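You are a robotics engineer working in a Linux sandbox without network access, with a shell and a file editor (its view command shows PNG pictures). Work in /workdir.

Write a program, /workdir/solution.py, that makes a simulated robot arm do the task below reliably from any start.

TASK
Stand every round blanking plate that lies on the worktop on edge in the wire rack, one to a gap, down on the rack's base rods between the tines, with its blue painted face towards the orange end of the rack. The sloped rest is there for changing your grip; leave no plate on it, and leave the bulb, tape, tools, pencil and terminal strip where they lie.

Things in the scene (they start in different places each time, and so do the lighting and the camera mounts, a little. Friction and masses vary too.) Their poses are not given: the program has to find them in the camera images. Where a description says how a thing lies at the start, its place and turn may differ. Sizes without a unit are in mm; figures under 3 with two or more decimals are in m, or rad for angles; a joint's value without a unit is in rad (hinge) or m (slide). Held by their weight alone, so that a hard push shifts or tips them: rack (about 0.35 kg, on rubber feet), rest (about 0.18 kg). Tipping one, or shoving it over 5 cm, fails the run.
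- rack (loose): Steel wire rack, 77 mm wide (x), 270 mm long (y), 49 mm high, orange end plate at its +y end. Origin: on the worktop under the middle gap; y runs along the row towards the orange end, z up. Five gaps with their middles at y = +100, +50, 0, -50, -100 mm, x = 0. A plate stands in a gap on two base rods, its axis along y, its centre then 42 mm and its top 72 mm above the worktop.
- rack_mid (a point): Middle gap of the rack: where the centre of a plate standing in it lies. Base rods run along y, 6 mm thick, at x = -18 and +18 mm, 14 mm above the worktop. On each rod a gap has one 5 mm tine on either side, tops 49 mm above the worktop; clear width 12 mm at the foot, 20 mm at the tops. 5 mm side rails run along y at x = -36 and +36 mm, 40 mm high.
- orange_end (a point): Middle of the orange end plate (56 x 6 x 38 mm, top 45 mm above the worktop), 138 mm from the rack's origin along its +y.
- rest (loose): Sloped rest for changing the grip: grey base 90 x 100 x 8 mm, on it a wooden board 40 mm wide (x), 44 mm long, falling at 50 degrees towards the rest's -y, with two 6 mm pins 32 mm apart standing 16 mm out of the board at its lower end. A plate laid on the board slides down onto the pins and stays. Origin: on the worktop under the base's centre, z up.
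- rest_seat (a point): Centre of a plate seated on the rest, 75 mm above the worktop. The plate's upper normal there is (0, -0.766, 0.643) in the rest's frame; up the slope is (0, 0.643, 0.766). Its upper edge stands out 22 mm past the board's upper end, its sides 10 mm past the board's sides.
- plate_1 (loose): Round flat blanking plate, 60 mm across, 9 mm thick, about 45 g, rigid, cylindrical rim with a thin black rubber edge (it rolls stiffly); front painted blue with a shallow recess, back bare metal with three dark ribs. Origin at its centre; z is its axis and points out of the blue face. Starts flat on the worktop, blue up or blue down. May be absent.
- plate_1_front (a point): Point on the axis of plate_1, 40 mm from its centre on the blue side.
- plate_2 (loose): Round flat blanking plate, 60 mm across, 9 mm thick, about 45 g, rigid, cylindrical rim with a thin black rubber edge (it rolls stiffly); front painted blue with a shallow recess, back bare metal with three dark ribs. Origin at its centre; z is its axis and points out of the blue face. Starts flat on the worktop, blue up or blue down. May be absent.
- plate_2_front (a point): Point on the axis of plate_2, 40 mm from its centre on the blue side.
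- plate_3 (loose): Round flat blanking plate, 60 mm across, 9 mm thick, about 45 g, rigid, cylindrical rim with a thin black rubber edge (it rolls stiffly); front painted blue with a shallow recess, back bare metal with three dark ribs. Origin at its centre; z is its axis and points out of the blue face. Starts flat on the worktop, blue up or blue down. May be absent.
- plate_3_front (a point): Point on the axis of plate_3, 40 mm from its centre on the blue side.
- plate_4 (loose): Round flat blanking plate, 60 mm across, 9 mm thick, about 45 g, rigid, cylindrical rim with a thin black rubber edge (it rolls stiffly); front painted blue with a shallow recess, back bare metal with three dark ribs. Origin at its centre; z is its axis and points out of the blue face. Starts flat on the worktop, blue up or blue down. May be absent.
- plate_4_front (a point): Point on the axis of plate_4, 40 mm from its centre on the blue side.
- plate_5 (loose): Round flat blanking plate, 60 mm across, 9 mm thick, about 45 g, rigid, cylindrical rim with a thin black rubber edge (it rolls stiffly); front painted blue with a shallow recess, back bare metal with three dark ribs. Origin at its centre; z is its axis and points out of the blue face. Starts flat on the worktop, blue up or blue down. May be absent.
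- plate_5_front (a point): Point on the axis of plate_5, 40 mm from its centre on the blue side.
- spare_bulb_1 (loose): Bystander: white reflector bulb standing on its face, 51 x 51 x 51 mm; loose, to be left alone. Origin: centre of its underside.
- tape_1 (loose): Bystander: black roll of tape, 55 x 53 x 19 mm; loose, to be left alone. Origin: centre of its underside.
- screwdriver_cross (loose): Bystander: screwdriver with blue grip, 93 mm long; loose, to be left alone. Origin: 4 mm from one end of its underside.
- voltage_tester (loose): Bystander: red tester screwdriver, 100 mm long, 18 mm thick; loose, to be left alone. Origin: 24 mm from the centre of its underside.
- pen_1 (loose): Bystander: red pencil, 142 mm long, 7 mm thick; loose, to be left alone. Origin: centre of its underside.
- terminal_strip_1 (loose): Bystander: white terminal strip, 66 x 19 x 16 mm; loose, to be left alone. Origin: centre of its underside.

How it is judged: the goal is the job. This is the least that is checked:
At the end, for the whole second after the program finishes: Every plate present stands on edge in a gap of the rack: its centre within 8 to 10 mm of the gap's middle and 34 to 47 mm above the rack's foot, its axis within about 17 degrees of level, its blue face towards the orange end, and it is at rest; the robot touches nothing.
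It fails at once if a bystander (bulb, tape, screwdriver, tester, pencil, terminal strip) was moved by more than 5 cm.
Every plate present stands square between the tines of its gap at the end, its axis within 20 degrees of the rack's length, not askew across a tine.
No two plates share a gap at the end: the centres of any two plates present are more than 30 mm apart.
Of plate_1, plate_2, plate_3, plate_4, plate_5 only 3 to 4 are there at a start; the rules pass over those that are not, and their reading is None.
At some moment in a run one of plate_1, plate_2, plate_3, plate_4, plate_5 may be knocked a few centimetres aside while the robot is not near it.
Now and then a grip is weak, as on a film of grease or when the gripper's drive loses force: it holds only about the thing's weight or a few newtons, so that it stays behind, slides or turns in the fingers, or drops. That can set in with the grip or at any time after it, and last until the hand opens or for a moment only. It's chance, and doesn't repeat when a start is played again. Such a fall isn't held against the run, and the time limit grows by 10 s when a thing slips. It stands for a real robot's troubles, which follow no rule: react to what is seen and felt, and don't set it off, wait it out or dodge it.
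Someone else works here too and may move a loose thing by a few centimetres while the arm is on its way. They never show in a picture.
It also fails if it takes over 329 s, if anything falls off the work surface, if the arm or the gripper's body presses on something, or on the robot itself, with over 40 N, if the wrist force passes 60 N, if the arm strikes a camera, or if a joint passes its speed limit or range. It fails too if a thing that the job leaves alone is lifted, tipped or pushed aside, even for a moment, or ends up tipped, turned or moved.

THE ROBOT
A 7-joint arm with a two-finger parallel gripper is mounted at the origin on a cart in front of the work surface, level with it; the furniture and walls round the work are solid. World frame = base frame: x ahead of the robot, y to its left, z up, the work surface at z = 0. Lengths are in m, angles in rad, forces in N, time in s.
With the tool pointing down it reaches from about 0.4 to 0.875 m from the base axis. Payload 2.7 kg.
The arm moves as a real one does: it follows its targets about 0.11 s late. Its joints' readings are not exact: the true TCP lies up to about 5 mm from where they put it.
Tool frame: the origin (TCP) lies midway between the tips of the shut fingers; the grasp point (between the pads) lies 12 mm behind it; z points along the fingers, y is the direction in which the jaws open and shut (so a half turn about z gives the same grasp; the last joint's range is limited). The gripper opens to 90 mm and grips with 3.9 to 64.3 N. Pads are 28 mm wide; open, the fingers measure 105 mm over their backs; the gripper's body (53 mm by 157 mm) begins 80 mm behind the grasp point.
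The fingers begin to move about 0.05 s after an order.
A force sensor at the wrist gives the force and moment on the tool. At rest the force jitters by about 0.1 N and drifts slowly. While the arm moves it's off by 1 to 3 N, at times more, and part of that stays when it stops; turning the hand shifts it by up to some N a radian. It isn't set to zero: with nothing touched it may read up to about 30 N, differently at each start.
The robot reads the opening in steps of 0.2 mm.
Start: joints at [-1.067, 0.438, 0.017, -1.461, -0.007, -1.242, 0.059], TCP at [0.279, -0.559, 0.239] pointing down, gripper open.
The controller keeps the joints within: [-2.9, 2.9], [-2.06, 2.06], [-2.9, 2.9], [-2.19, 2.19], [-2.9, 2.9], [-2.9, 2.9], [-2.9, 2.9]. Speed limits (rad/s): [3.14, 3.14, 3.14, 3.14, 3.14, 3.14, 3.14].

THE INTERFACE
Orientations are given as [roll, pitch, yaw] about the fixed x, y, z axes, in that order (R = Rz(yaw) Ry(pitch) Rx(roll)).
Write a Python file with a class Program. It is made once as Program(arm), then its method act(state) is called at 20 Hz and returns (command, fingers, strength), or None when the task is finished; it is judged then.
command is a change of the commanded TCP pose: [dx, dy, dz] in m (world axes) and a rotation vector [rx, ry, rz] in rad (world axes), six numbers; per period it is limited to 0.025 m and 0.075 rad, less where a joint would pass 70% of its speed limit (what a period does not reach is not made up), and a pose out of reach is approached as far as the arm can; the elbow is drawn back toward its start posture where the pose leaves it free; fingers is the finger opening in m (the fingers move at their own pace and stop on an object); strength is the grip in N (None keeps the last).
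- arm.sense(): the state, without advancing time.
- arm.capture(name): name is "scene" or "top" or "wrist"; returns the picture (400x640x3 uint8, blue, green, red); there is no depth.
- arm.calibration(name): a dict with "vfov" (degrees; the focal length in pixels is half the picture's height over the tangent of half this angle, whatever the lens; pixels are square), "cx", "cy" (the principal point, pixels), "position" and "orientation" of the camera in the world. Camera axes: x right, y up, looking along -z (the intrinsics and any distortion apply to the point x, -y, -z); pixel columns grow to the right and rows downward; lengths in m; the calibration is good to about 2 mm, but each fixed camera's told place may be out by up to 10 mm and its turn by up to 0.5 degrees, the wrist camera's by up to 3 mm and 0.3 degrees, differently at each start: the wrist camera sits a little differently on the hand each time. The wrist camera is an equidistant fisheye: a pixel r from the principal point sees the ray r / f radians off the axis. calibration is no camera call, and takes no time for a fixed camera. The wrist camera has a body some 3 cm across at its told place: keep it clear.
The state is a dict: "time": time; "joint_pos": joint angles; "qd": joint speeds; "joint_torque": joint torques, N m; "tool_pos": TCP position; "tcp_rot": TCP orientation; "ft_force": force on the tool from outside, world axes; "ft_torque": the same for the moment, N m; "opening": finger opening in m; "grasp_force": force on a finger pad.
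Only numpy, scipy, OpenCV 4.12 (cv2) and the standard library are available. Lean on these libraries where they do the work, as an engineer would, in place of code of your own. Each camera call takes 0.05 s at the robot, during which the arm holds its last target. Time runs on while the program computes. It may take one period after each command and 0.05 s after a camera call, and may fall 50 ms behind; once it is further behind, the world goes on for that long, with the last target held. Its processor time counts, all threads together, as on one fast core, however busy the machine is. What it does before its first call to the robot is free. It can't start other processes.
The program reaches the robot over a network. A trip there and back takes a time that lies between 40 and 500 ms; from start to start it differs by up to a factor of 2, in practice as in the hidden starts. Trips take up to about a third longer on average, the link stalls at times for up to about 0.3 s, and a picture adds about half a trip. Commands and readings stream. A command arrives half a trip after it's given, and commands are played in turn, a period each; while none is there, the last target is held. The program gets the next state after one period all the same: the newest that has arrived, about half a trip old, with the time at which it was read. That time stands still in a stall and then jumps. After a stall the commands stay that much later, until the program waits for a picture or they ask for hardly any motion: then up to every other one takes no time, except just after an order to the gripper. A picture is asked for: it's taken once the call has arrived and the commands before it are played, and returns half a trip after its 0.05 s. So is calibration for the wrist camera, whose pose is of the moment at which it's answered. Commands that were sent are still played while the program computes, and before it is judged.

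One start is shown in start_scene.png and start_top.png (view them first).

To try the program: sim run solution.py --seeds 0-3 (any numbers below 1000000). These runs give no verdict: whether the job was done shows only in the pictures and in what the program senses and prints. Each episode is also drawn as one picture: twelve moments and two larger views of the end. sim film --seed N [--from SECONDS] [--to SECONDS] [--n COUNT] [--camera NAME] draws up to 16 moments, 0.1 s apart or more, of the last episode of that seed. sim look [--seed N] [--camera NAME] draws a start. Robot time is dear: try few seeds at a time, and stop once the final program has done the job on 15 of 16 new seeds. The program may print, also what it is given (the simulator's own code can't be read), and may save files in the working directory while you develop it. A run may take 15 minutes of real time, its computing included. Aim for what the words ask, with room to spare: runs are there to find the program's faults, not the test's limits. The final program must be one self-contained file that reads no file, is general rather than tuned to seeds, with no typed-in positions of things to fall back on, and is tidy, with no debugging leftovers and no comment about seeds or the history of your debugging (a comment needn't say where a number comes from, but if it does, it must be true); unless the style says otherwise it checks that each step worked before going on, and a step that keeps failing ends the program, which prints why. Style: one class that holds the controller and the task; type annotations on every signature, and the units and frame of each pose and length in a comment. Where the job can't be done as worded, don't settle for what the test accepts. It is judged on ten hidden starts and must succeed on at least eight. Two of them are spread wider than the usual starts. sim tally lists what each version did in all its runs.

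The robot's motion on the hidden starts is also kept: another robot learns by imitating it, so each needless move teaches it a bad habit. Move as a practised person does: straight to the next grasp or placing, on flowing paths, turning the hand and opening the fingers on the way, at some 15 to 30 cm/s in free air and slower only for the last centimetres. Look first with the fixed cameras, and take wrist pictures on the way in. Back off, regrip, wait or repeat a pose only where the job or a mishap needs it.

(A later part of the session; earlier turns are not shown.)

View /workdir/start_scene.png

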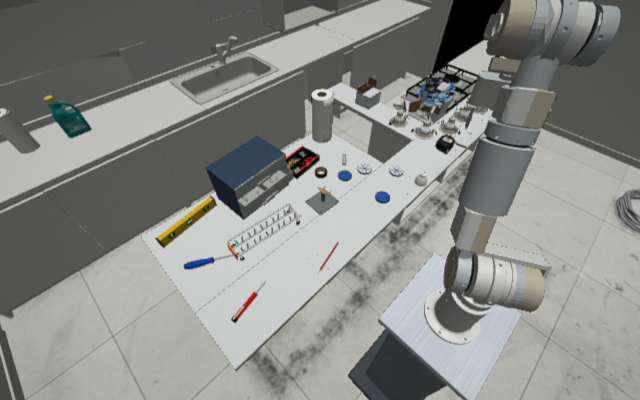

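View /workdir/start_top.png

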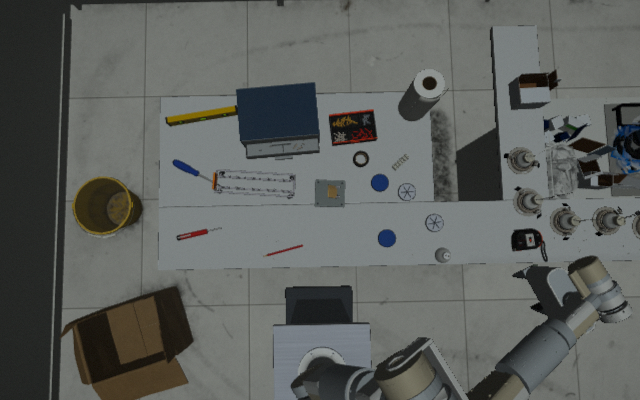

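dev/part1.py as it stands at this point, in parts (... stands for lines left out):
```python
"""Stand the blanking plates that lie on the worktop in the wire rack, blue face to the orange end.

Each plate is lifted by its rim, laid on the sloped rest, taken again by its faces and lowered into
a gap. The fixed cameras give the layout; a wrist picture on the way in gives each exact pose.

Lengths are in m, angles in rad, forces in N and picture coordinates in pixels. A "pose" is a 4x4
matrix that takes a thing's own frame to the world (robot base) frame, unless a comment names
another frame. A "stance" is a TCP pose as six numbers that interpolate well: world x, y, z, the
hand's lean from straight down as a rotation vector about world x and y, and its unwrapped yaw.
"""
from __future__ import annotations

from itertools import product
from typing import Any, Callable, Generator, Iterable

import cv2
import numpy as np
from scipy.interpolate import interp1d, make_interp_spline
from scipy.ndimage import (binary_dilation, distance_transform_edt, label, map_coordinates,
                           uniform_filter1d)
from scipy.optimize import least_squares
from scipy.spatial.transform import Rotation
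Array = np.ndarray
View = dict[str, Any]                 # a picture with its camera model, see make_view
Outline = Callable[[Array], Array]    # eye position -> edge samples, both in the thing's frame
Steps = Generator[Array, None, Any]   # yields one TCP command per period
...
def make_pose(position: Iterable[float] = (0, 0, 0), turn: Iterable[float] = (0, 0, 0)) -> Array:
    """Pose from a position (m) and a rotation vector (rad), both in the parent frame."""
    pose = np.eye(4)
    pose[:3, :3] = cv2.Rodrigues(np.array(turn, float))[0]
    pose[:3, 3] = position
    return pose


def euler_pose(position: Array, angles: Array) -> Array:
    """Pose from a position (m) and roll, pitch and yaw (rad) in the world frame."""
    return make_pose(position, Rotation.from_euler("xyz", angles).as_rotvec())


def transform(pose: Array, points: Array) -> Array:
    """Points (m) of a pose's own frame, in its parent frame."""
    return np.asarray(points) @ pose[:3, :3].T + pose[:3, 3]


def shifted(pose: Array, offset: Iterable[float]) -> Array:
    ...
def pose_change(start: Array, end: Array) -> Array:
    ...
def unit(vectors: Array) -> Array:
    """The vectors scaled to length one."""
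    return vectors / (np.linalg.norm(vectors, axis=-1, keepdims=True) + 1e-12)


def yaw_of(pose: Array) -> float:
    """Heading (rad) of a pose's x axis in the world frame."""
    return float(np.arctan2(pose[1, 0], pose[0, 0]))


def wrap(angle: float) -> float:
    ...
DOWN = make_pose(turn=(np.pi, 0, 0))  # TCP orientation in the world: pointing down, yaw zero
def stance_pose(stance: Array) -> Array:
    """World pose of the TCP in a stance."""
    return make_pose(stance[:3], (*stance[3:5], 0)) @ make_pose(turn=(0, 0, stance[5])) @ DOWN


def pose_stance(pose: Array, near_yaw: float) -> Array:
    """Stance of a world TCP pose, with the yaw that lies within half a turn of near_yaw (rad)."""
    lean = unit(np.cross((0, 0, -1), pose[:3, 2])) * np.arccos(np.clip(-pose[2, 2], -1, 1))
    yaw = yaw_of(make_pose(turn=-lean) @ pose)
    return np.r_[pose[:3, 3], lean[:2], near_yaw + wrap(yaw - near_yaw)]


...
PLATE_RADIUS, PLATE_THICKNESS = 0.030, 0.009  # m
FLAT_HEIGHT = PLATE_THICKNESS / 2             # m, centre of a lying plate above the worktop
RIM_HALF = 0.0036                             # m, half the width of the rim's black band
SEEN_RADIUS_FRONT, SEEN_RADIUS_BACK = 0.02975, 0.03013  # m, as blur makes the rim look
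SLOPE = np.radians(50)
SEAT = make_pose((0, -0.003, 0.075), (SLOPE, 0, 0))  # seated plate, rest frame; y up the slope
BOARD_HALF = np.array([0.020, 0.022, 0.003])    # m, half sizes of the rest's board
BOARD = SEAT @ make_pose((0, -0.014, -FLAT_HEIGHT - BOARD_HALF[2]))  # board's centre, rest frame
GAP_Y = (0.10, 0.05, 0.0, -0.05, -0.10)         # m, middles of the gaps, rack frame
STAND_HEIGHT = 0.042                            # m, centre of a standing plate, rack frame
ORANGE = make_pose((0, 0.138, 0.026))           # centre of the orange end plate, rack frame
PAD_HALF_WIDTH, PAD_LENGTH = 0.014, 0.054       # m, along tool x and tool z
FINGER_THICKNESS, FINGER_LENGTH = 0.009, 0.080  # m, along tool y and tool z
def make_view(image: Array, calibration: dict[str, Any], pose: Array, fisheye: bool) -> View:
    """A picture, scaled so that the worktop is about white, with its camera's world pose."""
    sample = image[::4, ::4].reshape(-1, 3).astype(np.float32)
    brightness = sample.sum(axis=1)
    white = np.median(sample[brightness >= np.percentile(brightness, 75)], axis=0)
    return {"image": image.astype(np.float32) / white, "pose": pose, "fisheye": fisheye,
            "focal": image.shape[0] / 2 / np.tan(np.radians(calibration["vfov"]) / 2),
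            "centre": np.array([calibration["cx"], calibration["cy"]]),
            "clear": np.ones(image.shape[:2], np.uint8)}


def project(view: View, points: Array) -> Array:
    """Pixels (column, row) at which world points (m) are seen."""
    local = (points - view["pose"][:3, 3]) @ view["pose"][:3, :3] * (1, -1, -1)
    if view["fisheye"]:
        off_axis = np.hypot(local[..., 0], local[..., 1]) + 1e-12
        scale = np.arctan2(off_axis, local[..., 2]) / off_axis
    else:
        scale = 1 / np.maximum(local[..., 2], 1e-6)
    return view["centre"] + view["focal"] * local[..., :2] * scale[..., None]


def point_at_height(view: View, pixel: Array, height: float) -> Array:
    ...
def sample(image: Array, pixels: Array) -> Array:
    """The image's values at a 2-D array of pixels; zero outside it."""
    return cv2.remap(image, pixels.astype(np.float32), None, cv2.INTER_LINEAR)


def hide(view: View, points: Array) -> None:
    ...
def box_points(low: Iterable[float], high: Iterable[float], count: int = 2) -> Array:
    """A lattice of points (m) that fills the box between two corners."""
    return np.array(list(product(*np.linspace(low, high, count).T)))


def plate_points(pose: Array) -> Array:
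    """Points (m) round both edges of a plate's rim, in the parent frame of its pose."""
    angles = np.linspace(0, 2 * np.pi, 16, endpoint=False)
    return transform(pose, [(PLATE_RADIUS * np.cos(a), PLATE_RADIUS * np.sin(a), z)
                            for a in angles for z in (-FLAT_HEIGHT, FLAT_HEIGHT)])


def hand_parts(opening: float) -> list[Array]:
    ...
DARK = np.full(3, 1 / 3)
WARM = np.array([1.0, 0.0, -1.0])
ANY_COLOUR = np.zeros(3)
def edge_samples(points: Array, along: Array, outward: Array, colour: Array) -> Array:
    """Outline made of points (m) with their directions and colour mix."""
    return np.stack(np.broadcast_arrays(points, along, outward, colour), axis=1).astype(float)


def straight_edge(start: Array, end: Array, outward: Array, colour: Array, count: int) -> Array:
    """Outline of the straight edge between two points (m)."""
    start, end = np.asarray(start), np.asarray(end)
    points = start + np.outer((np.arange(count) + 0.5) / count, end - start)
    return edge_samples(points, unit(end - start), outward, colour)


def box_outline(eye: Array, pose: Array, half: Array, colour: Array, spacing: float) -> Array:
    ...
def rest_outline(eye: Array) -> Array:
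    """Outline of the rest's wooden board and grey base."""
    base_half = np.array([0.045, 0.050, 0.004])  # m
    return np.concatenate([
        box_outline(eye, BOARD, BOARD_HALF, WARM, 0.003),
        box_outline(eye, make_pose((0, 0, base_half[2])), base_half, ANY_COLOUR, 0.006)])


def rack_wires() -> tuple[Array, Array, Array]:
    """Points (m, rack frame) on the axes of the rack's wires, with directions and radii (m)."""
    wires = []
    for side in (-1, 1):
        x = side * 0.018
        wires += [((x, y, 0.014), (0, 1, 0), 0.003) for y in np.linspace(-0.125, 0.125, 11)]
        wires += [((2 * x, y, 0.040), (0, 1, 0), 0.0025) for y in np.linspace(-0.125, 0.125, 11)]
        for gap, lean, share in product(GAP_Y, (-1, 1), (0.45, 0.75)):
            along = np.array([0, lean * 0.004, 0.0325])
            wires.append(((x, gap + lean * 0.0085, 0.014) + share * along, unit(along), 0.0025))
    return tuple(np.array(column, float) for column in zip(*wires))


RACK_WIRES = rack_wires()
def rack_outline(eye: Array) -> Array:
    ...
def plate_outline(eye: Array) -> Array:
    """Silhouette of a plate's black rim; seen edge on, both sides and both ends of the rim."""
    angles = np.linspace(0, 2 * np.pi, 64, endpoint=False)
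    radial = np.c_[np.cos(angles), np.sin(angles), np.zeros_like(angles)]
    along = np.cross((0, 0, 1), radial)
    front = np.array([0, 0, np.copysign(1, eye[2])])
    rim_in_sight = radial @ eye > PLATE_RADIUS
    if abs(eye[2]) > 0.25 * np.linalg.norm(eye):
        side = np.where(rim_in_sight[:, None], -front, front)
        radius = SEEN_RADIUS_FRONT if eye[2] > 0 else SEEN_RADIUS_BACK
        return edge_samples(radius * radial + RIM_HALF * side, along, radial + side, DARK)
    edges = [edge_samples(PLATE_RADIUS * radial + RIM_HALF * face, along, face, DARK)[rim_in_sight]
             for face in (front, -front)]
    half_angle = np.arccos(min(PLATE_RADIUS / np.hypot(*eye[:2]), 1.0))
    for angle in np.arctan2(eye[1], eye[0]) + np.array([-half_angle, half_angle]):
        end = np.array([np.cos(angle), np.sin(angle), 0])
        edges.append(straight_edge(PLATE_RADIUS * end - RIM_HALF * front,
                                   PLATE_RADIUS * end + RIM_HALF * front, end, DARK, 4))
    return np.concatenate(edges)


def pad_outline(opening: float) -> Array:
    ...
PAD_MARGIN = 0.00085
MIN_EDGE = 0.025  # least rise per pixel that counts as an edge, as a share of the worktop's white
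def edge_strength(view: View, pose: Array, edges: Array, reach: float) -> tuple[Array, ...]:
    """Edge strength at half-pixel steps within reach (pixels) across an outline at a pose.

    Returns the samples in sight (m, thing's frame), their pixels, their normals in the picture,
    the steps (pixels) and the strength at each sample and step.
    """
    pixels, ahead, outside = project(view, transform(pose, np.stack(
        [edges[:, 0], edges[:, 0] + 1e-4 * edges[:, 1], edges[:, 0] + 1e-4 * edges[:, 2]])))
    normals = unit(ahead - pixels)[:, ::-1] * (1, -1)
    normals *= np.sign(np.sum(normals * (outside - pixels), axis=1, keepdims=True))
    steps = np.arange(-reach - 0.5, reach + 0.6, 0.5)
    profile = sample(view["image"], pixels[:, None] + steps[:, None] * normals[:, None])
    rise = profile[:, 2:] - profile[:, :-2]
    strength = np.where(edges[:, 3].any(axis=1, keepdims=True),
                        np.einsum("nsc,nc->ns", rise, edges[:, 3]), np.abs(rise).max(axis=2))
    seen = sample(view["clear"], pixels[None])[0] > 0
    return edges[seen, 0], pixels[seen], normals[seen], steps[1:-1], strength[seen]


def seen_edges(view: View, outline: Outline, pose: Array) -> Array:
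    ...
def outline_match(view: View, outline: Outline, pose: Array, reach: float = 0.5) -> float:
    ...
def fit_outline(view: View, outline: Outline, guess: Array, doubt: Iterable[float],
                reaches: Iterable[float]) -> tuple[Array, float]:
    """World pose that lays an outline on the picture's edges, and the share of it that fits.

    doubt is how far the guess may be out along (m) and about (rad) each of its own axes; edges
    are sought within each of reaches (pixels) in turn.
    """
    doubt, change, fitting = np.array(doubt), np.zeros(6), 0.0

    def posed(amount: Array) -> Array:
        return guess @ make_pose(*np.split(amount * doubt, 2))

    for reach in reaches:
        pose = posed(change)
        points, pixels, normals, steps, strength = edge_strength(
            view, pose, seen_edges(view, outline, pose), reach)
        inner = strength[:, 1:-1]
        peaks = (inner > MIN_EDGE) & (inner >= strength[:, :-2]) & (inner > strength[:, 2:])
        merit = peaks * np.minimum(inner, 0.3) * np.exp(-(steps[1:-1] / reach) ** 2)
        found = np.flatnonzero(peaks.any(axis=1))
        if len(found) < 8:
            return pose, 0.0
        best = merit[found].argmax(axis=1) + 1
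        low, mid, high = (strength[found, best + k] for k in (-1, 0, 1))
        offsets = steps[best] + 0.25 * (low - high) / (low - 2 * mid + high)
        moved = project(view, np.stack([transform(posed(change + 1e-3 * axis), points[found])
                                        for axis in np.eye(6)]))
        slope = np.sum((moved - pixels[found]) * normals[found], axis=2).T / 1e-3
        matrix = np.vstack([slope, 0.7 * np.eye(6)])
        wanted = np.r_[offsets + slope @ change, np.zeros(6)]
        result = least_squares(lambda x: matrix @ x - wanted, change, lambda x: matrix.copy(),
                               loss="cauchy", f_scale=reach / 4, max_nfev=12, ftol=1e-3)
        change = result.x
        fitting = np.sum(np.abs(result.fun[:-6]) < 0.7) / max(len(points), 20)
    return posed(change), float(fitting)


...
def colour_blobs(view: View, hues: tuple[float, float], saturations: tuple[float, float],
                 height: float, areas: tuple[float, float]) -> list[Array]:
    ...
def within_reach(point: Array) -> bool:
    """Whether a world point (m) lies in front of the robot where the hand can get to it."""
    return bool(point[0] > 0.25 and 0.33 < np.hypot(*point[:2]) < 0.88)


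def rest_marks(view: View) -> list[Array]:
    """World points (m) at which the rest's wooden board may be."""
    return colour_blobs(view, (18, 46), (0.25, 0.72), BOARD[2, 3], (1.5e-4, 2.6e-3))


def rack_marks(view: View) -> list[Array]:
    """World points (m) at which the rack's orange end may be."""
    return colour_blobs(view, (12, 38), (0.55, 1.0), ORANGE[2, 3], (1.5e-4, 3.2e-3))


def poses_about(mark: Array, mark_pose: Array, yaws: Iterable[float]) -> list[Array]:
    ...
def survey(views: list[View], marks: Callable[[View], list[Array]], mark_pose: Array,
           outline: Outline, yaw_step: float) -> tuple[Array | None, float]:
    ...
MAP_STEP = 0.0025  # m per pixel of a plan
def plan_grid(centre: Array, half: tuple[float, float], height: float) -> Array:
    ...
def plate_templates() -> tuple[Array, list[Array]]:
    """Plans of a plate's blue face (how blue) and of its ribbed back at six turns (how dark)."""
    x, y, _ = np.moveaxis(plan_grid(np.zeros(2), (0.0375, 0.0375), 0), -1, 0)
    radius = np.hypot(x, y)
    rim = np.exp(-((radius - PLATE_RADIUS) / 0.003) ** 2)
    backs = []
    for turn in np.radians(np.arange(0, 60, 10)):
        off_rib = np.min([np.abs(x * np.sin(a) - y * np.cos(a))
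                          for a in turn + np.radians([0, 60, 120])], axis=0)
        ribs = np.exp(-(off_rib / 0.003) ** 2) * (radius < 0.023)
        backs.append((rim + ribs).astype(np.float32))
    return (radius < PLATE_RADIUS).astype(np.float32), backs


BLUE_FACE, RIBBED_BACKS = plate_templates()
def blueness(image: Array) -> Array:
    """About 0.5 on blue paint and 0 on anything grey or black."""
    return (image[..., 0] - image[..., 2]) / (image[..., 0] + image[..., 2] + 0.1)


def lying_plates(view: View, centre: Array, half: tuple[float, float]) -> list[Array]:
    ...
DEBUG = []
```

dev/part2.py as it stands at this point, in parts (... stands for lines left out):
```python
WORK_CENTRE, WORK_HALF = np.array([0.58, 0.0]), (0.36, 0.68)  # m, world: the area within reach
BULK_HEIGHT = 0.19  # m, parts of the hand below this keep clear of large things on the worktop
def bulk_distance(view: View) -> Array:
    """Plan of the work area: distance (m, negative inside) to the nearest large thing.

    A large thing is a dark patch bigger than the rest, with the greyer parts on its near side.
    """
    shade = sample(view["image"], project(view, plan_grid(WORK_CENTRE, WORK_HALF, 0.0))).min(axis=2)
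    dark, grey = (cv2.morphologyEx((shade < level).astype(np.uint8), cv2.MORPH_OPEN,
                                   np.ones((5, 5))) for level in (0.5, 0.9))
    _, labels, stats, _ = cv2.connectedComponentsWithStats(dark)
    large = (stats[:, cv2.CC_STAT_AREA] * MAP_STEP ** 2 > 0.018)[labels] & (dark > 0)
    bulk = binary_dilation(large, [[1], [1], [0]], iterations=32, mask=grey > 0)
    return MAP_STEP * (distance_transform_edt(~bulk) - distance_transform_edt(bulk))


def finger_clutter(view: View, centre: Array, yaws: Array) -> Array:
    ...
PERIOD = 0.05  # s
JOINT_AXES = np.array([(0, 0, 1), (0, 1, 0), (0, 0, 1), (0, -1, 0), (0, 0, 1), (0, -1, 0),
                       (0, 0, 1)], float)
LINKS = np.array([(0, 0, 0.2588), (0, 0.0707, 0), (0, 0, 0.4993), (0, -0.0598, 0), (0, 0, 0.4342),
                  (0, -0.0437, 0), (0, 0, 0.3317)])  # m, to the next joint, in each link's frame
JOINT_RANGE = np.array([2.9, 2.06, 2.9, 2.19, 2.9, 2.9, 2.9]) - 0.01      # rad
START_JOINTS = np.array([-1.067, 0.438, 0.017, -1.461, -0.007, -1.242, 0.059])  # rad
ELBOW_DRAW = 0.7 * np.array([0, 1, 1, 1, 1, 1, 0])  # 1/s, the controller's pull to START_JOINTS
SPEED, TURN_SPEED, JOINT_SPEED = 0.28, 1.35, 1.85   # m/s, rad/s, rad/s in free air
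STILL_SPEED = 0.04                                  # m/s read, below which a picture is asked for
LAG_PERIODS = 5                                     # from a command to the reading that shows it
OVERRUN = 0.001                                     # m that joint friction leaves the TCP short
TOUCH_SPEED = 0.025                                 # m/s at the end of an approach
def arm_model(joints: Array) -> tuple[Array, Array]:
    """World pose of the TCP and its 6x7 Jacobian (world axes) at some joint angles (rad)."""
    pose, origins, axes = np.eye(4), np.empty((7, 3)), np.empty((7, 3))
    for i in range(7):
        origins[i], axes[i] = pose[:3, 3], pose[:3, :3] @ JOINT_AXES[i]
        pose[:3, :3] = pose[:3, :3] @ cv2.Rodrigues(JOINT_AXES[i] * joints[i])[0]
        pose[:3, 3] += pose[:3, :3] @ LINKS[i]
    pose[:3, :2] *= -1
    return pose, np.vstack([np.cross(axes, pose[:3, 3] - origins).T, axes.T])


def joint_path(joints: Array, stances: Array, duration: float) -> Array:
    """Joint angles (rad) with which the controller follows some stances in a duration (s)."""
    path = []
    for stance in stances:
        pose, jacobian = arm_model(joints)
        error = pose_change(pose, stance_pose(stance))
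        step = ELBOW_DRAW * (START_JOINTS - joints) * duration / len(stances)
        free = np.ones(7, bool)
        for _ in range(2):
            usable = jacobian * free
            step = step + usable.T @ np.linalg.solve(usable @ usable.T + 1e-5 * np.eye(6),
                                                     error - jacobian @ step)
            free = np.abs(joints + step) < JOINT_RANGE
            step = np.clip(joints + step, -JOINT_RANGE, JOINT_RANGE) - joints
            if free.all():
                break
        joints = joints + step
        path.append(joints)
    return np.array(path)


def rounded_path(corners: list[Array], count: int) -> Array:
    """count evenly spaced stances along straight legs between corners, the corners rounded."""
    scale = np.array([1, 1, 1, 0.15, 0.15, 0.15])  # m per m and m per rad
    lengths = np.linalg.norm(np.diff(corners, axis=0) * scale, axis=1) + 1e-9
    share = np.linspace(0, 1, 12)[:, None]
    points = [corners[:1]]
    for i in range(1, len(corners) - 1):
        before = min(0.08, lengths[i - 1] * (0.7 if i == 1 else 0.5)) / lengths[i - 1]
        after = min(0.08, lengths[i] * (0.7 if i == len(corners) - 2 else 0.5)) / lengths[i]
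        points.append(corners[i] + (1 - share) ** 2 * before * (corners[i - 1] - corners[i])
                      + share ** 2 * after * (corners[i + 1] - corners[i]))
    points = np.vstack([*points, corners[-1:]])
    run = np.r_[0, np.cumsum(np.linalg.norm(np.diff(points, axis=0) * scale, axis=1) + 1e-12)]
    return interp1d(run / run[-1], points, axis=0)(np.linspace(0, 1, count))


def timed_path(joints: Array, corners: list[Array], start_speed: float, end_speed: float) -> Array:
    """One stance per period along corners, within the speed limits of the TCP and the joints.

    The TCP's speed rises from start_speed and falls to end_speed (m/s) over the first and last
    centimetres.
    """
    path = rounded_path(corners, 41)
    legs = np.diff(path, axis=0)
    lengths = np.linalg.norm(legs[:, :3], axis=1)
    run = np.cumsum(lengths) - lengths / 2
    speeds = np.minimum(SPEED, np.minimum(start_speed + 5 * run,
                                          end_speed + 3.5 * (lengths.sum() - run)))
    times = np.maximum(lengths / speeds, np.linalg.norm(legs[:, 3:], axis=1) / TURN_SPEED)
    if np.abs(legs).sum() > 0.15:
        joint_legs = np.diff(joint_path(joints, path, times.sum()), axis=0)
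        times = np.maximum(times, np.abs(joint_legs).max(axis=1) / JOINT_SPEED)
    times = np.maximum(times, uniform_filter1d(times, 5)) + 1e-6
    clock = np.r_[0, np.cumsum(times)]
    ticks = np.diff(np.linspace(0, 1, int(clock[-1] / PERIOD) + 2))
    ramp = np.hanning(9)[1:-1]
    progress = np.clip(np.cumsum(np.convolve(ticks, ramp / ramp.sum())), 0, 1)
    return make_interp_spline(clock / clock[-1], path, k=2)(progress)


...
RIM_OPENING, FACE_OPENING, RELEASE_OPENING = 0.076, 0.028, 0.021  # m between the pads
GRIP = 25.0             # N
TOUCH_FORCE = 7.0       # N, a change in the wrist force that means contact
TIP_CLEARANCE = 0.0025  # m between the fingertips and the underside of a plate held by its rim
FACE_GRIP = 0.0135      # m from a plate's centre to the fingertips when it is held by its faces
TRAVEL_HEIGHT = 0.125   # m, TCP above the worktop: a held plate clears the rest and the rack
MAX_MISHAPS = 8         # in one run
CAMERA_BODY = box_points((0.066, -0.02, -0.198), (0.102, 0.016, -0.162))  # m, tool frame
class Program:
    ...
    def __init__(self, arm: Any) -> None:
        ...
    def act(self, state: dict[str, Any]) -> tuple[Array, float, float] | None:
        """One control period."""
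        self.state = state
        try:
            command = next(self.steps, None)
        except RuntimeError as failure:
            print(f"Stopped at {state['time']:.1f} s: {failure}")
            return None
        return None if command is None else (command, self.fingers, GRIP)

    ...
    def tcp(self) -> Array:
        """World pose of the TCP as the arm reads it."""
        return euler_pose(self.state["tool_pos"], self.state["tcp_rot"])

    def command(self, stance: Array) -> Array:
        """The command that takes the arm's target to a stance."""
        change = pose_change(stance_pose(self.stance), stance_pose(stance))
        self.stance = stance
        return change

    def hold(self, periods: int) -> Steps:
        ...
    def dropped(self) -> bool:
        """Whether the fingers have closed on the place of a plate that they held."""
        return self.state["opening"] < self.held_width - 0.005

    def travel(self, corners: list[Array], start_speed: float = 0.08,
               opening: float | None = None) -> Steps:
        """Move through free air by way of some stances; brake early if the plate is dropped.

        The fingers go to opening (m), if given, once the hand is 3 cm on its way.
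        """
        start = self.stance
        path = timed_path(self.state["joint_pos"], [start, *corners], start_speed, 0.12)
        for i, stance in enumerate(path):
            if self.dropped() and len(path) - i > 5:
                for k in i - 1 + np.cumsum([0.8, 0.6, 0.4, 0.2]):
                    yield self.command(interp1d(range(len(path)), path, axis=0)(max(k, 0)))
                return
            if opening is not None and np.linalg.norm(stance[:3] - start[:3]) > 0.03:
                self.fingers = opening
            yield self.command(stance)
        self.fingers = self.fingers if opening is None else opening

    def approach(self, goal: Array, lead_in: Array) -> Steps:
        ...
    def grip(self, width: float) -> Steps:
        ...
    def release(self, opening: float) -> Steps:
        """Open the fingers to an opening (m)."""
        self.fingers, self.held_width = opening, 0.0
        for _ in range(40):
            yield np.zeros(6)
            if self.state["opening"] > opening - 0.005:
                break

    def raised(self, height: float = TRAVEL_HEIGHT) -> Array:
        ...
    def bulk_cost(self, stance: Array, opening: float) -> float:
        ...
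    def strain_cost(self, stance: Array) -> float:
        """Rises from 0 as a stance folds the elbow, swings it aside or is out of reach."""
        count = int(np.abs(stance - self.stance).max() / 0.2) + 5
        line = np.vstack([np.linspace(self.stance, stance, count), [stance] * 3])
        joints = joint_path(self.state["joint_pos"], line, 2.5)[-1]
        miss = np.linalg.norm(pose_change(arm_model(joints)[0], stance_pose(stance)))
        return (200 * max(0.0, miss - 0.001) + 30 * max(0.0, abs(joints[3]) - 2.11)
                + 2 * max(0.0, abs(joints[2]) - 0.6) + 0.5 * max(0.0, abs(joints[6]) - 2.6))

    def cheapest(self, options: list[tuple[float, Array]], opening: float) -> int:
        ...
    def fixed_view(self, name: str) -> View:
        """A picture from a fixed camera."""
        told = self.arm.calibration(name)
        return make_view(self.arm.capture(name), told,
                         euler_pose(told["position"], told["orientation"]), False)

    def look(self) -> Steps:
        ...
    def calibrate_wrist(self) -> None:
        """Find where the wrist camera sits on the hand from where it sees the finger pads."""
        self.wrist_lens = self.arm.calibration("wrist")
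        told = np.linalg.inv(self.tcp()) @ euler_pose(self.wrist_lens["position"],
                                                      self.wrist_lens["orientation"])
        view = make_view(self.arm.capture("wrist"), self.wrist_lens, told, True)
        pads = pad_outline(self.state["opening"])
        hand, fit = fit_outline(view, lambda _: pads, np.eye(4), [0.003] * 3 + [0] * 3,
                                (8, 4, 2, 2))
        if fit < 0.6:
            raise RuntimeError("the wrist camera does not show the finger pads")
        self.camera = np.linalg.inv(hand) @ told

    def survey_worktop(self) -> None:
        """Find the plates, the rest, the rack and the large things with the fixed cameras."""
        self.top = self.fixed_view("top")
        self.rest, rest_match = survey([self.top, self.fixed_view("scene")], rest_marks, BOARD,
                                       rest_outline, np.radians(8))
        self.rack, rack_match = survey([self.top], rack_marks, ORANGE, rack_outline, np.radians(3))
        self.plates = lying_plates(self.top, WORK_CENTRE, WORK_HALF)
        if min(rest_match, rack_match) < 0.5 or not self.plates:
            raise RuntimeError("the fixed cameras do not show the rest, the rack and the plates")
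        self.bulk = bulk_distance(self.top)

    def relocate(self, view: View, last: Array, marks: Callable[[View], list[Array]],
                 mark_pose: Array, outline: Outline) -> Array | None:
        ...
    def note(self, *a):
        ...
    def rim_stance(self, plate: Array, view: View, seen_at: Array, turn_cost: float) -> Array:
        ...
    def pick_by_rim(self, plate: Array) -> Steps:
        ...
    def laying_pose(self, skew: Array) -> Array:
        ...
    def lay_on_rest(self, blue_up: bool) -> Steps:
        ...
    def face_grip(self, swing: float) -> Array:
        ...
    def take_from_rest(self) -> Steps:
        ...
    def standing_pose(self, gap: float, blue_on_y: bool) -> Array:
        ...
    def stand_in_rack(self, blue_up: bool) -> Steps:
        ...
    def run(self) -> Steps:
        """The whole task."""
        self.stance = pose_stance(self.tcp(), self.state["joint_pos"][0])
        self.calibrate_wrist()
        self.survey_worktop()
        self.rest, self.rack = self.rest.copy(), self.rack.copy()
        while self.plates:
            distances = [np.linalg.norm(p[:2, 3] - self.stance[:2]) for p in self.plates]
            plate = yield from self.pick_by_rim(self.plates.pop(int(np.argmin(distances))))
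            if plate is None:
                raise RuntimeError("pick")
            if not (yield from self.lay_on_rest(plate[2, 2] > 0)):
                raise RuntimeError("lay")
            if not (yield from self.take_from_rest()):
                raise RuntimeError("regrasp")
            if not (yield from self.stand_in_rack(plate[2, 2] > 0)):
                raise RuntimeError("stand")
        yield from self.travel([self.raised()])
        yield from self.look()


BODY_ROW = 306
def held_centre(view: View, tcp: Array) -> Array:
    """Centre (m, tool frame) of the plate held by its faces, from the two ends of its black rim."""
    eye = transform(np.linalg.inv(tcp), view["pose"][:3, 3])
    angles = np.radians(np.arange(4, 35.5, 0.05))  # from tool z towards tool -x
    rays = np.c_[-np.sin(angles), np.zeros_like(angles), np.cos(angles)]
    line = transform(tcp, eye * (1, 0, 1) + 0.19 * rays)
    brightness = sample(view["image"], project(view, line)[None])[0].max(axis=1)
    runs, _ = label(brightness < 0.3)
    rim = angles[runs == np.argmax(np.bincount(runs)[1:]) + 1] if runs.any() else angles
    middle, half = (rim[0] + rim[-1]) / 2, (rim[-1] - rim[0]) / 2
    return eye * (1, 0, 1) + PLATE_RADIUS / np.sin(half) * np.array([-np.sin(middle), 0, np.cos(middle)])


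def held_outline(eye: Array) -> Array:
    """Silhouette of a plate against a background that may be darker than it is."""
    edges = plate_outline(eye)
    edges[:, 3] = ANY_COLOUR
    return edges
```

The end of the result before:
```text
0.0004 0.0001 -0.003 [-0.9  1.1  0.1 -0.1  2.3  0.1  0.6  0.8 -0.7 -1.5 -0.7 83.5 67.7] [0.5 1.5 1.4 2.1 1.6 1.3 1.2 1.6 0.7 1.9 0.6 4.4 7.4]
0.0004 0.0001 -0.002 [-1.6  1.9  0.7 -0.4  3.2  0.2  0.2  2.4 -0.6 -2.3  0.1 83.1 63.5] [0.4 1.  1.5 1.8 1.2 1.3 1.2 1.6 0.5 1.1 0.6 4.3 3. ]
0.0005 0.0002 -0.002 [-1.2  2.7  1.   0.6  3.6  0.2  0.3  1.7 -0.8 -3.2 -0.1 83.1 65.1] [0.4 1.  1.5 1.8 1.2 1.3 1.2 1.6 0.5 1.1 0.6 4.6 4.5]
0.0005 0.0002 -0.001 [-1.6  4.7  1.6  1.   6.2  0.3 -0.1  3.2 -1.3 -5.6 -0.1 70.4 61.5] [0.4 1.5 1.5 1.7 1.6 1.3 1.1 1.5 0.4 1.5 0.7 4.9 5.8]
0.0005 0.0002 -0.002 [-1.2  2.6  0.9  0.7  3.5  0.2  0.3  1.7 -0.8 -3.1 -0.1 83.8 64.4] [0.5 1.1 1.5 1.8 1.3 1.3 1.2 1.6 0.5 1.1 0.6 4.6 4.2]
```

```bash
cd /workdir; cat > solution.py <<'E'
"""Stand the blanking plates that lie on the worktop in the wire rack, blue face to the orange end.

Each plate is lifted by its rim, laid on the sloped rest, taken again by its faces and lowered into
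a gap. The fixed cameras give the layout; a wrist picture on the way in gives each exact pose. A
plate that is dropped or is not where it should be is searched for and taken up as it lies.

Lengths are in m, angles in rad, forces in N and picture coordinates in pixels. A "pose" is a 4x4
matrix that takes a thing's own frame to the world (robot base) frame, unless a comment names
another frame. A plate's z axis points out of its blue face. A "stance" is a TCP pose as six numbers
that interpolate well: world x, y, z, the hand's lean from straight down as a rotation vector about
world x and y, and its yaw, which is not wrapped.
"""
from __future__ import annotations

from itertools import product
from typing import Any, Callable, Generator, Iterable

import cv2
import numpy as np
from scipy import ndimage
from scipy.interpolate import interp1d, make_interp_spline
from scipy.optimize import least_squares
from scipy.spatial.transform import Rotation

Array = np.ndarray
View = dict[str, Any]                # a picture with its camera model, see make_view
Outline = Callable[[Array], Array]   # eye position -> edge samples, both in the thing's frame
Marks = Callable[[View], list[Array]]  # picture -> world points at which a thing's colour shows
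Option = tuple[float, Array]         # a cost and a stance
Steps = Generator[Array, None, Any]  # yields one TCP command per period

cv2.setNumThreads(1)


# ---------------------------------------------------------------------------------------- geometry

def make_pose(position: Iterable[float] = (0, 0, 0), turn: Iterable[float] = (0, 0, 0)) -> Array:
    """Pose from a position (m) and a rotation vector (rad), both in the parent frame."""
    pose = np.eye(4)
    pose[:3, :3] = cv2.Rodrigues(np.array(turn, float))[0]
    pose[:3, 3] = position
    return pose


def euler_pose(position: Array, angles: Array) -> Array:
    """Pose from a position (m) and roll, pitch and yaw (rad) in the world frame."""
    return make_pose(position, Rotation.from_euler("xyz", angles).as_rotvec())


def transform(pose: Array, points: Array) -> Array:
    """Points (m) of a pose's own frame, in its parent frame."""
    return np.asarray(points) @ pose[:3, :3].T + pose[:3, 3]


def pose_change(start: Array, end: Array) -> Array:
    """Translation (m) and rotation vector (rad) from one pose to another, in the parent's axes."""
    turn = Rotation.from_matrix(end[:3, :3] @ start[:3, :3].T).as_rotvec()
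    return np.r_[end[:3, 3] - start[:3, 3], turn]


def apart(first: Array, second: Array) -> float:
    """Distance (m) between the origins of two poses."""
    return float(np.linalg.norm(first[:3, 3] - second[:3, 3]))


def unit(vectors: Array) -> Array:
    """The vectors scaled to length one."""
    return vectors / (np.linalg.norm(vectors, axis=-1, keepdims=True) + 1e-12)


def yaw_of(pose: Array) -> float:
    """Heading (rad) of a pose's x axis in the world frame."""
    return float(np.arctan2(pose[1, 0], pose[0, 0]))


def lean_to(direction: Array) -> Array:
    """Rotation vector (rad) that tips the z axis onto a unit direction."""
    return unit(np.cross((0, 0, 1), direction)) * np.arccos(np.clip(direction[2], -1, 1))


def slope_frame(plate: Array) -> Array:
    """World pose at a plate's centre with z out of its upper face, y up its slope and x level."""
    normal = plate[:3, 2] * np.copysign(1, plate[2, 2])
    level = unit(np.cross((0, 1e-9, 1), normal))
    frame = plate.copy()
    frame[:3, :3] = np.c_[level, np.cross(normal, level), normal]
    return frame


def corrected(expected: Array, seen: Array, noise: Iterable[float]) -> Array:
    """A pose between two, which follows seen only where it differs by more than noise.

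    noise is along (m) and about (rad) each of the expected pose's own axes.
    """
    change = pose_change(np.eye(4), np.linalg.inv(expected) @ seen)
    change *= change ** 2 / (change ** 2 + np.square(noise) + 1e-18)
    return expected @ make_pose(change[:3], change[3:])


FLIP = make_pose(turn=(np.pi, 0, 0))  # turns z over; in the world, the TCP pointing down at yaw 0


def stance_pose(stance: Array) -> Array:
    """World pose of the TCP in a stance."""
    return make_pose(stance[:3], (*stance[3:5], 0)) @ make_pose(turn=(0, 0, stance[5])) @ FLIP


def pose_stance(pose: Array, near_yaw: float) -> Array:
    """Stance of a world TCP pose, with the yaw that lies within half a turn of near_yaw (rad)."""
    lean = lean_to(-pose[:3, 2])
    turn = yaw_of(make_pose(turn=-lean) @ pose) - near_yaw
    return np.r_[pose[:3, 3], lean[:2], near_yaw + (turn + np.pi) % (2 * np.pi) - np.pi]


def moved(stance: Array, offset: Iterable[float]) -> Array:
    """The stance shifted by an offset (m) along the world's axes."""
    return stance + np.r_[offset, 0, 0, 0]


def box_points(low: Iterable[float], high: Iterable[float], count: int = 2) -> Array:
    """A lattice of points (m) that fills the box between two corners."""
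    return np.array(list(product(*np.linspace(low, high, count).T)))


def ring(count: int) -> Array:
    """Unit vectors evenly spread round the z axis."""
    angles = np.linspace(0, 2 * np.pi, count, endpoint=False)
    return np.c_[np.cos(angles), np.sin(angles), np.zeros(count)]


# ----------------------------------------------------------------------------- sizes of the things

PLATE_RADIUS, PLATE_THICKNESS = 0.030, 0.009  # m
PLATE_HALF = PLATE_THICKNESS / 2              # m, from a plate's centre to either face
RIM_HALF = 0.0036                             # m, half the width of the rim's black band
SEEN_RADIUS_FRONT, SEEN_RADIUS_BACK = 0.02976, 0.03005  # m, as blur makes the rim look
SEAT = make_pose((0, -0.0035, 0.075), (np.radians(50), 0, 0))  # rest frame; y up the slope
BOARD_HALF = np.array([0.0199, 0.0219, 0.0029])  # m, half sizes of the rest's board as it looks
BASE_HALF = np.array([0.0446, 0.0496, 0.0036])   # m, half sizes of the rest's base as it looks
BOARD = SEAT @ make_pose((0, -0.014, -0.0075))   # centre of the board, rest frame
BASE = make_pose((0, 0, 0.004))                  # centre of the base, rest frame
GAPS = (0.10, 0.05, 0.0, -0.05, -0.10)           # m, y of the middles of the gaps, rack frame
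STAND_HEIGHT = 0.042                             # m, z of a standing plate's centre, rack frame
ORANGE_HALF = np.array([0.028, 0.003, 0.019])    # m, half sizes of the rack's orange end
ORANGE = make_pose((0, 0.138, 0.026))            # centre of the orange end, rack frame
TIP_HALF = 0.0123                                # m along tool x, half the width of a fingertip
BODY_ROW = 306                                   # the gripper's body hides wrist pictures from here


def plate_points(plate: Array) -> Array:
    """Points (m) round both edges of a plate's rim, in the parent frame of its pose."""
    return transform(plate, np.vstack([PLATE_RADIUS * ring(24) + (0, 0, z)
                                       for z in (-PLATE_HALF, PLATE_HALF)]))


def hand_boxes(opening: float) -> Array:
    """Low and high corners (m, tool frame) of the fingers, their slides, the body and the camera."""
    half = opening / 2
    finger = np.array([(-0.014, half, -0.080), (0.014, half + 0.009, 0)])
    slide = np.array([(-0.015, half, -0.092), (0.015, half + 0.036, -0.080)])
    body = [(-0.0265, -0.0785, -0.170), (0.0265, 0.0785, -0.092)]
    camera = [(0.066, -0.020, -0.198), (0.102, 0.016, -0.162)]
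    return np.sort([finger, finger * (1, -1, 1), slide, slide * (1, -1, 1), body, camera], axis=1)


def rack_wires() -> tuple[Array, ...]:
    """Points (m, rack frame) on the axes of the rack's wires, with directions and radii (m)."""
    wires = []
    for x in (-0.018, 0.018):
        for y in np.linspace(-0.125, 0.125, 11):
            wires += [((x, y, 0.014), (0, 1, 0), 0.003), ((2 * x, y, 0.040), (0, 1, 0), 0.0025)]
        for gap, side, share in product(GAPS, (-1, 1), (0.45, 0.75)):
            tine = np.array([0, side * 0.004, 0.0325])
            wires.append(((x, gap + side * 0.0085, 0.014) + share * tine, unit(tine), 0.0025))
    return tuple(np.array(column, float) for column in zip(*wires))


RACK_WIRES = rack_wires()
RACK_POINTS = np.vstack([RACK_WIRES[0] + (0, 0, 0.003),  # m, rack frame: what the hand must miss
                         transform(ORANGE, box_points(-ORANGE_HALF, ORANGE_HALF, 4))])
REST_POINTS = np.vstack([transform(BOARD, box_points(-BOARD_HALF, BOARD_HALF, 5)),  # m, rest frame
                         transform(BASE, box_points(-BASE_HALF, BASE_HALF, 7))])


# ----------------------------------------------------------------------------------------- cameras

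def make_view(image: Array, lens: dict[str, Any], pose: Array, fisheye: bool) -> View:
    """A picture, scaled so that the worktop is about white, with its camera's world pose."""
    colours = image[::4, ::4].reshape(-1, 3).astype(np.float32)
    brightness = colours.sum(axis=1)
    white = np.median(colours[brightness >= np.percentile(brightness, 75)], axis=0)
    return {"image": image.astype(np.float32) / white, "pose": pose, "fisheye": fisheye,
            "focal": image.shape[0] / 2 / np.tan(np.radians(lens["vfov"]) / 2),
            "centre": np.array([lens["cx"], lens["cy"]]),
            "clear": np.ones(image.shape[:2], np.uint8)}


def project(view: View, points: Array) -> Array:
    """Pixels (column, row) at which world points (m) are seen."""
    local = (points - view["pose"][:3, 3]) @ view["pose"][:3, :3] * (1, -1, -1)
    if view["fisheye"]:
        off_axis = np.hypot(local[..., 0], local[..., 1]) + 1e-12
        scale = np.arctan2(off_axis, local[..., 2]) / off_axis
    else:
        scale = 1 / np.maximum(local[..., 2], 1e-6)
    return view["centre"] + view["focal"] * local[..., :2] * scale[..., None]


def rays(view: View, pixels: Array) -> Array:
    """Unit directions in the world along which pixels look."""
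    x, y = np.moveaxis((pixels - view["centre"]) / view["focal"], -1, 0)
    angle = np.hypot(x, y) + 1e-12
    depth = angle / np.tan(angle) if view["fisheye"] else np.ones_like(x)
    return unit(np.stack([x, -y, -depth], axis=-1) @ view["pose"][:3, :3].T)


def eye_in(view: View, pose: Array) -> Array:
    """Position (m) of the view's camera in the frame of a world pose."""
    return transform(np.linalg.inv(pose), view["pose"][:3, 3])


def sample(image: Array, pixels: Array) -> Array:
    """The image's values at a 2-D array of pixels; zero outside it."""
    return cv2.remap(image, pixels.astype(np.float32), None, cv2.INTER_LINEAR)


def colours_at(view: View, points: Array) -> Array:
    """Blue, green and red at those of some world points (m) that are in sight."""
    pixels = project(view, points)[None]
    return sample(view["image"], pixels)[sample(view["clear"], pixels) > 0]


def hide(view: View, points: Array) -> None:
    """Mark what lies behind the convex hull of some world points (m) as out of sight."""
    hull = cv2.convexHull(np.round(project(view, points)).astype(np.int32))
    cv2.fillConvexPoly(view["clear"], hull, 0)
    cv2.polylines(view["clear"], [hull], True, 0, 3)


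def blueness(colours: Array) -> Array:
    """About 0.5 on blue paint and 0 on anything grey or black."""
    return (colours[..., 0] - colours[..., 2]) / (colours[..., 0] + colours[..., 2] + 0.1)


# ---------------------------------------------------------------------------------------- outlines
# An outline is an array of edge samples, each four vectors in the thing's frame: the point (m), the
# direction of the edge, the outward direction, and the mix of blue, green and red that rises
# outwards across the edge (all zero where any change of colour counts).

DARK = np.full(3, 1 / 3)
WARM = np.array([1.0, 0.0, -1.0])
ANY_COLOUR = np.zeros(3)


def edge_samples(points: Array, along: Array, outward: Array, colour: Array) -> Array:
    """Outline made of points (m) with their directions and colour mix."""
    return np.stack(np.broadcast_arrays(points, along, outward, colour), axis=1).astype(float)


def straight_edge(start: Array, end: Array, outward: Array, colour: Array, count: int) -> Array:
    """Outline of the straight edge between two points (m)."""
    span = np.subtract(end, start)
    points = start + np.outer((np.arange(count) + 0.5) / count, span)
    return edge_samples(points, unit(span), outward, colour)


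def box_outline(eye: Array, pose: Array, half: Array, colour: Array, spacing: float) -> Array:
    """Silhouette, sampled at a spacing (m), of a box with half sizes (m) posed in the eye's frame."""
    local_eye, axes, edges = transform(np.linalg.inv(pose), eye), pose[:3, :3].T, []
    for i, side_j, side_k in product(range(3), (-1, 1), (-1, 1)):
        j, k = (i + 1) % 3, (i + 2) % 3
        if (side_j * local_eye[j] > half[j]) != (side_k * local_eye[k] > half[k]):
            middle = pose[:3, 3] + side_j * half[j] * axes[j] + side_k * half[k] * axes[k]
            edges.append(straight_edge(middle - half[i] * axes[i], middle + half[i] * axes[i],
                                       side_j * axes[j] + side_k * axes[k], colour,
                                       int(2 * half[i] / spacing) + 1))
    return np.concatenate(edges)


def rest_outline(eye: Array) -> Array:
    """Outline of the rest's wooden board and grey base."""
    return np.concatenate([box_outline(eye, BOARD, BOARD_HALF, WARM, 0.003),
                           box_outline(eye, BASE, BASE_HALF, ANY_COLOUR, 0.006)])


def rack_outline(eye: Array) -> Array:
    """Outline of the rack's wires and orange end."""
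    points, along, radii = RACK_WIRES
    across = unit(np.cross(along, eye - points))
    sides = [edge_samples(points + side * radii[:, None] * across, along, side * across, DARK)
             for side in (-1, 1)]
    return np.concatenate([*sides, box_outline(eye, ORANGE, ORANGE_HALF, WARM, 0.005)])


def edge_on(eye: Array) -> bool:
    """Whether an eye (m, plate frame) sees little of either face."""
    return bool(abs(eye[2]) < 0.25 * np.linalg.norm(eye))


def plate_outline(eye: Array) -> Array:
    """Silhouette of a plate's black rim; seen edge on, both sides and both ends of the rim."""
    radial = ring(64)
    along = np.cross((0, 0, 1), radial)
    front = np.array([0, 0, np.copysign(1, eye[2])])
    rim_in_sight = radial @ eye > PLATE_RADIUS
    if not edge_on(eye):
        side = np.where(rim_in_sight[:, None], -front, front)
        radius = SEEN_RADIUS_FRONT if eye[2] > 0 else SEEN_RADIUS_BACK
        return edge_samples(radius * radial + RIM_HALF * side, along, radial + side, DARK)
    edges = [edge_samples(PLATE_RADIUS * radial + RIM_HALF * face, along, face, DARK)[rim_in_sight]
             for face in (front, -front)]
    half_angle = np.arccos(min(PLATE_RADIUS / np.hypot(*eye[:2]), 1.0))
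    for angle in np.arctan2(eye[1], eye[0]) + np.array([-half_angle, half_angle]):
        end = np.array([np.cos(angle), np.sin(angle), 0])
        edges.append(straight_edge(PLATE_RADIUS * end - RIM_HALF * front,
                                   PLATE_RADIUS * end + RIM_HALF * front, end, DARK, 4))
    return np.concatenate(edges)


def held_outline(eye: Array) -> Array:
    """Silhouette of a plate against a background that may be darker than it is."""
    edges = plate_outline(eye)
    edges[:, 3] = ANY_COLOUR
    return edges


def pad_outline(opening: float) -> Array:
    """Outline of the two black pads of the hand at its widest opening (m), in the tool frame."""
    edges, x = [], TIP_HALF
    for side in (-1, 1):
        y = side * (opening / 2 + 0.00085)  # m, where the pad's face looks to be
        edges += [
            straight_edge((0.002 - x, y, 0), (x - 0.002, y, 0), (0, -side, 1), DARK, 14),
            straight_edge((-x, y, -0.004), (-0.013, y, -0.036), (-1, -side, 0), DARK, 10),
            straight_edge((x, y + side * 0.0008, 0), (x, y + side * 0.0024, 0), (1, 0, 1), DARK, 4)]
    return np.concatenate(edges)


# ---------------------------------------------------------------------------- fitting the outlines

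MIN_EDGE = 0.025  # least rise per pixel that counts as an edge, as a share of the worktop's white
BLACK = 0.33      # brightest that a plate's rim looks, as a share of the worktop's white


def edge_strength(view: View, outline: Outline, pose: Array, reach: float) -> tuple[Array, ...]:
    """Edge strength at half-pixel steps within reach (pixels) across an outline at a world pose.

    Returns the samples in sight (m, thing's frame), their pixels, their normals in the picture,
    the steps (pixels) and the strength at each sample and step.
    """
    points, along, outward, colour = outline(eye_in(view, pose)).swapaxes(0, 1)
    pixels, ahead, outside = project(view, transform(pose, np.stack(
        [points, points + 1e-4 * along, points + 1e-4 * outward])))
    normals = unit(ahead - pixels)[:, ::-1] * (1, -1)
    normals *= np.sign(np.sum(normals * (outside - pixels), axis=1, keepdims=True))
    steps = np.arange(-reach - 0.5, reach + 0.6, 0.5)
    profile = sample(view["image"], pixels[:, None] + steps[:, None] * normals[:, None])
    rise = profile[:, 2:] - profile[:, :-2]
    strength = np.where(colour.any(axis=1, keepdims=True), np.einsum("nsc,nc->ns", rise, colour),
                        np.abs(rise).max(axis=2))
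    seen = sample(view["clear"], pixels[None])[0] > 0
    return points[seen], pixels[seen], normals[seen], steps[1:-1], strength[seen]


def outline_match(view: View, outline: Outline, pose: Array, reach: float) -> float:
    """How well (0..1) edges within reach (pixels) bear out a thing's outline at a world pose."""
    strength = edge_strength(view, outline, pose, reach)[-1].max(axis=1)
    return float(np.tanh(np.maximum(strength, 0) / (3 * MIN_EDGE)).sum() / max(len(strength), 20))


def fit_outline(view: View, outline: Outline, guess: Array, doubt: Iterable[float],
                reaches: Iterable[float] = (8, 5, 3, 2)) -> tuple[Array, float]:
    """World pose that lays an outline on the picture's edges, and the share of it that fits.

    doubt is how far the guess may be out along (m) and about (rad) each of its own axes; edges are
    sought within each of reaches (pixels) in turn.
    """
    change, fitting = np.zeros(6), 0.0

    def posed(amount: Array) -> Array:
        return guess @ make_pose(*np.split(amount * doubt, 2))

    for reach in reaches:
        points, pixels, normals, steps, strength = edge_strength(view, outline, posed(change), reach)
        inner = strength[:, 1:-1]
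        peaks = (inner > MIN_EDGE) & (inner >= strength[:, :-2]) & (inner > strength[:, 2:])
        merit = peaks * np.minimum(inner, 0.3) * np.exp(-(steps[1:-1] / reach) ** 2)
        found = np.flatnonzero(peaks.any(axis=1))
        if len(found) < 8:
            return guess, 0.0
        best = merit[found].argmax(axis=1) + 1
        low, mid, high = (strength[found, best + k] for k in (-1, 0, 1))
        offsets = steps[best] + 0.25 * (low - high) / (low - 2 * mid + high)
        nudged = project(view, np.stack([transform(posed(change + 1e-3 * axis), points[found])
                                         for axis in np.eye(6)]))
        slope = np.sum((nudged - pixels[found]) * normals[found], axis=2).T / 1e-3
        matrix = np.vstack([slope, 0.7 * np.eye(6)])
        wanted = np.r_[offsets + slope @ change, np.zeros(6)]
        result = least_squares(lambda x: matrix @ x - wanted, change, lambda x: matrix.copy(),
                               loss="cauchy", f_scale=reach / 4, max_nfev=12, ftol=1e-3)
        change = result.x
        fitting = np.sum(np.abs(result.fun[:-6]) < 0.7) / max(len(points), 20)
    return posed(change), float(fitting)


# ------------------------------------------------------------------- finding the rest and the rack

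def within_reach(point: Array) -> bool:
    """Whether a world point (m) lies in front of the robot where the hand can get to it."""
    return bool(point[0] > 0.25 and 0.33 < np.hypot(*point[:2]) < 0.88)


def colour_patches(view: View, hues: tuple[float, float], saturations: tuple[float, float],
                   height: float) -> list[Array]:
    """World points (m), at a height (m), of patches of 1.5 to 32 square cm in a range of colour."""
    mask = cv2.inRange(cv2.cvtColor(view["image"], cv2.COLOR_BGR2HSV),
                       (hues[0], saturations[0], 0.12), (hues[1], saturations[1], 9.0))
    _, _, stats, centres = cv2.connectedComponentsWithStats(mask)
    eye, patches = view["pose"][:3, 3], []
    for area, ray in zip(stats[1:, cv2.CC_STAT_AREA], rays(view, centres[1:])):
        distance = (height - eye[2]) / min(ray[2], -1e-6)  # m
        if (area >= 12 and 1.5e-4 < area * (distance / view["focal"]) ** 2 < 3.2e-3
                and within_reach(eye + distance * ray)):
            patches.append(eye + distance * ray)
    return patches


def board_marks(view: View) -> list[Array]:
    """World points (m) at which the rest's wooden board may be."""
    return colour_patches(view, (18, 46), (0.25, 0.72), BOARD[2, 3])


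def orange_marks(view: View) -> list[Array]:
    """World points (m) at which the rack's orange end may be."""
    return colour_patches(view, (12, 38), (0.55, 1.0), ORANGE[2, 3])


def poses_about(mark: Array, part: Array, yaws: Iterable[float]) -> list[Array]:
    """World poses, one for each yaw, of a standing thing with a part (own frame) at mark (m)."""
    return [make_pose(mark, (0, 0, yaw)) @ make_pose(-part[:3, 3]) for yaw in yaws]


def survey(views: list[View], marks: Marks, part: Array, outline: Outline,
           yaw_step: float) -> Array | None:
    """World pose of the rest or the rack as the first view has it, or None if it is not seen.

    Each patch of its part's colour is tried in all the views at yaws that are yaw_step (rad) apart.
    """
    yaws = np.arange(-np.pi, np.pi, yaw_step)
    other_marks = [marks(view) for view in views[1:]]
    best, best_match = None, 0.5
    for mark in marks(views[0]):
        twins = [min(found, key=lambda point: np.linalg.norm(point - mark), default=mark)
                 for found in other_marks]
        twins = [twin if np.linalg.norm(twin - mark) < 0.05 else mark for twin in twins]
        match = np.mean([[outline_match(view, outline, pose, 1.0)
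                          for pose in poses_about(point, part, yaws)]
                         for view, point in zip(views, [mark, *twins])], axis=0)
        if match.max() > best_match:
            best, best_match = poses_about(mark, part, [yaws[match.argmax()]])[0], match.max()
    return best


def relocate(view: View, last: Array, marks: Marks, part: Array, outline: Outline) -> Array | None:
    """World pose, in a wrist picture, of the rest or the rack that was at last; None if not seen."""
    doubt = (0.01, 0.01, 0.004, 0, 0, 0.1)
    best, best_fit = fit_outline(view, outline, last, doubt)
    for mark in marks(view):
        explained = best_fit > 0.6 and apart(make_pose(mark), best @ part) < 0.012
        if not explained and apart(make_pose(mark), last @ part) < 0.10:
            guesses = poses_about(mark, part, yaw_of(last) + np.linspace(-0.5, 0.5, 25))
            guess = max(guesses, key=lambda pose: outline_match(view, outline, pose, 2.0))
            pose, fit = fit_outline(view, outline, guess, doubt)
            if fit > best_fit:
                best, best_fit = pose, fit
    return best if best_fit > 0.45 and abs(best[2, 3]) < 0.01 else None


# ------------------------------------------------------------------------------ finding the plates

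PLAN_STEP = 0.0025                                            # m per pixel of a plan
WORK_CENTRE, WORK_HALF = np.array([0.58, 0.0]), (0.36, 0.68)  # m, world: the area within reach


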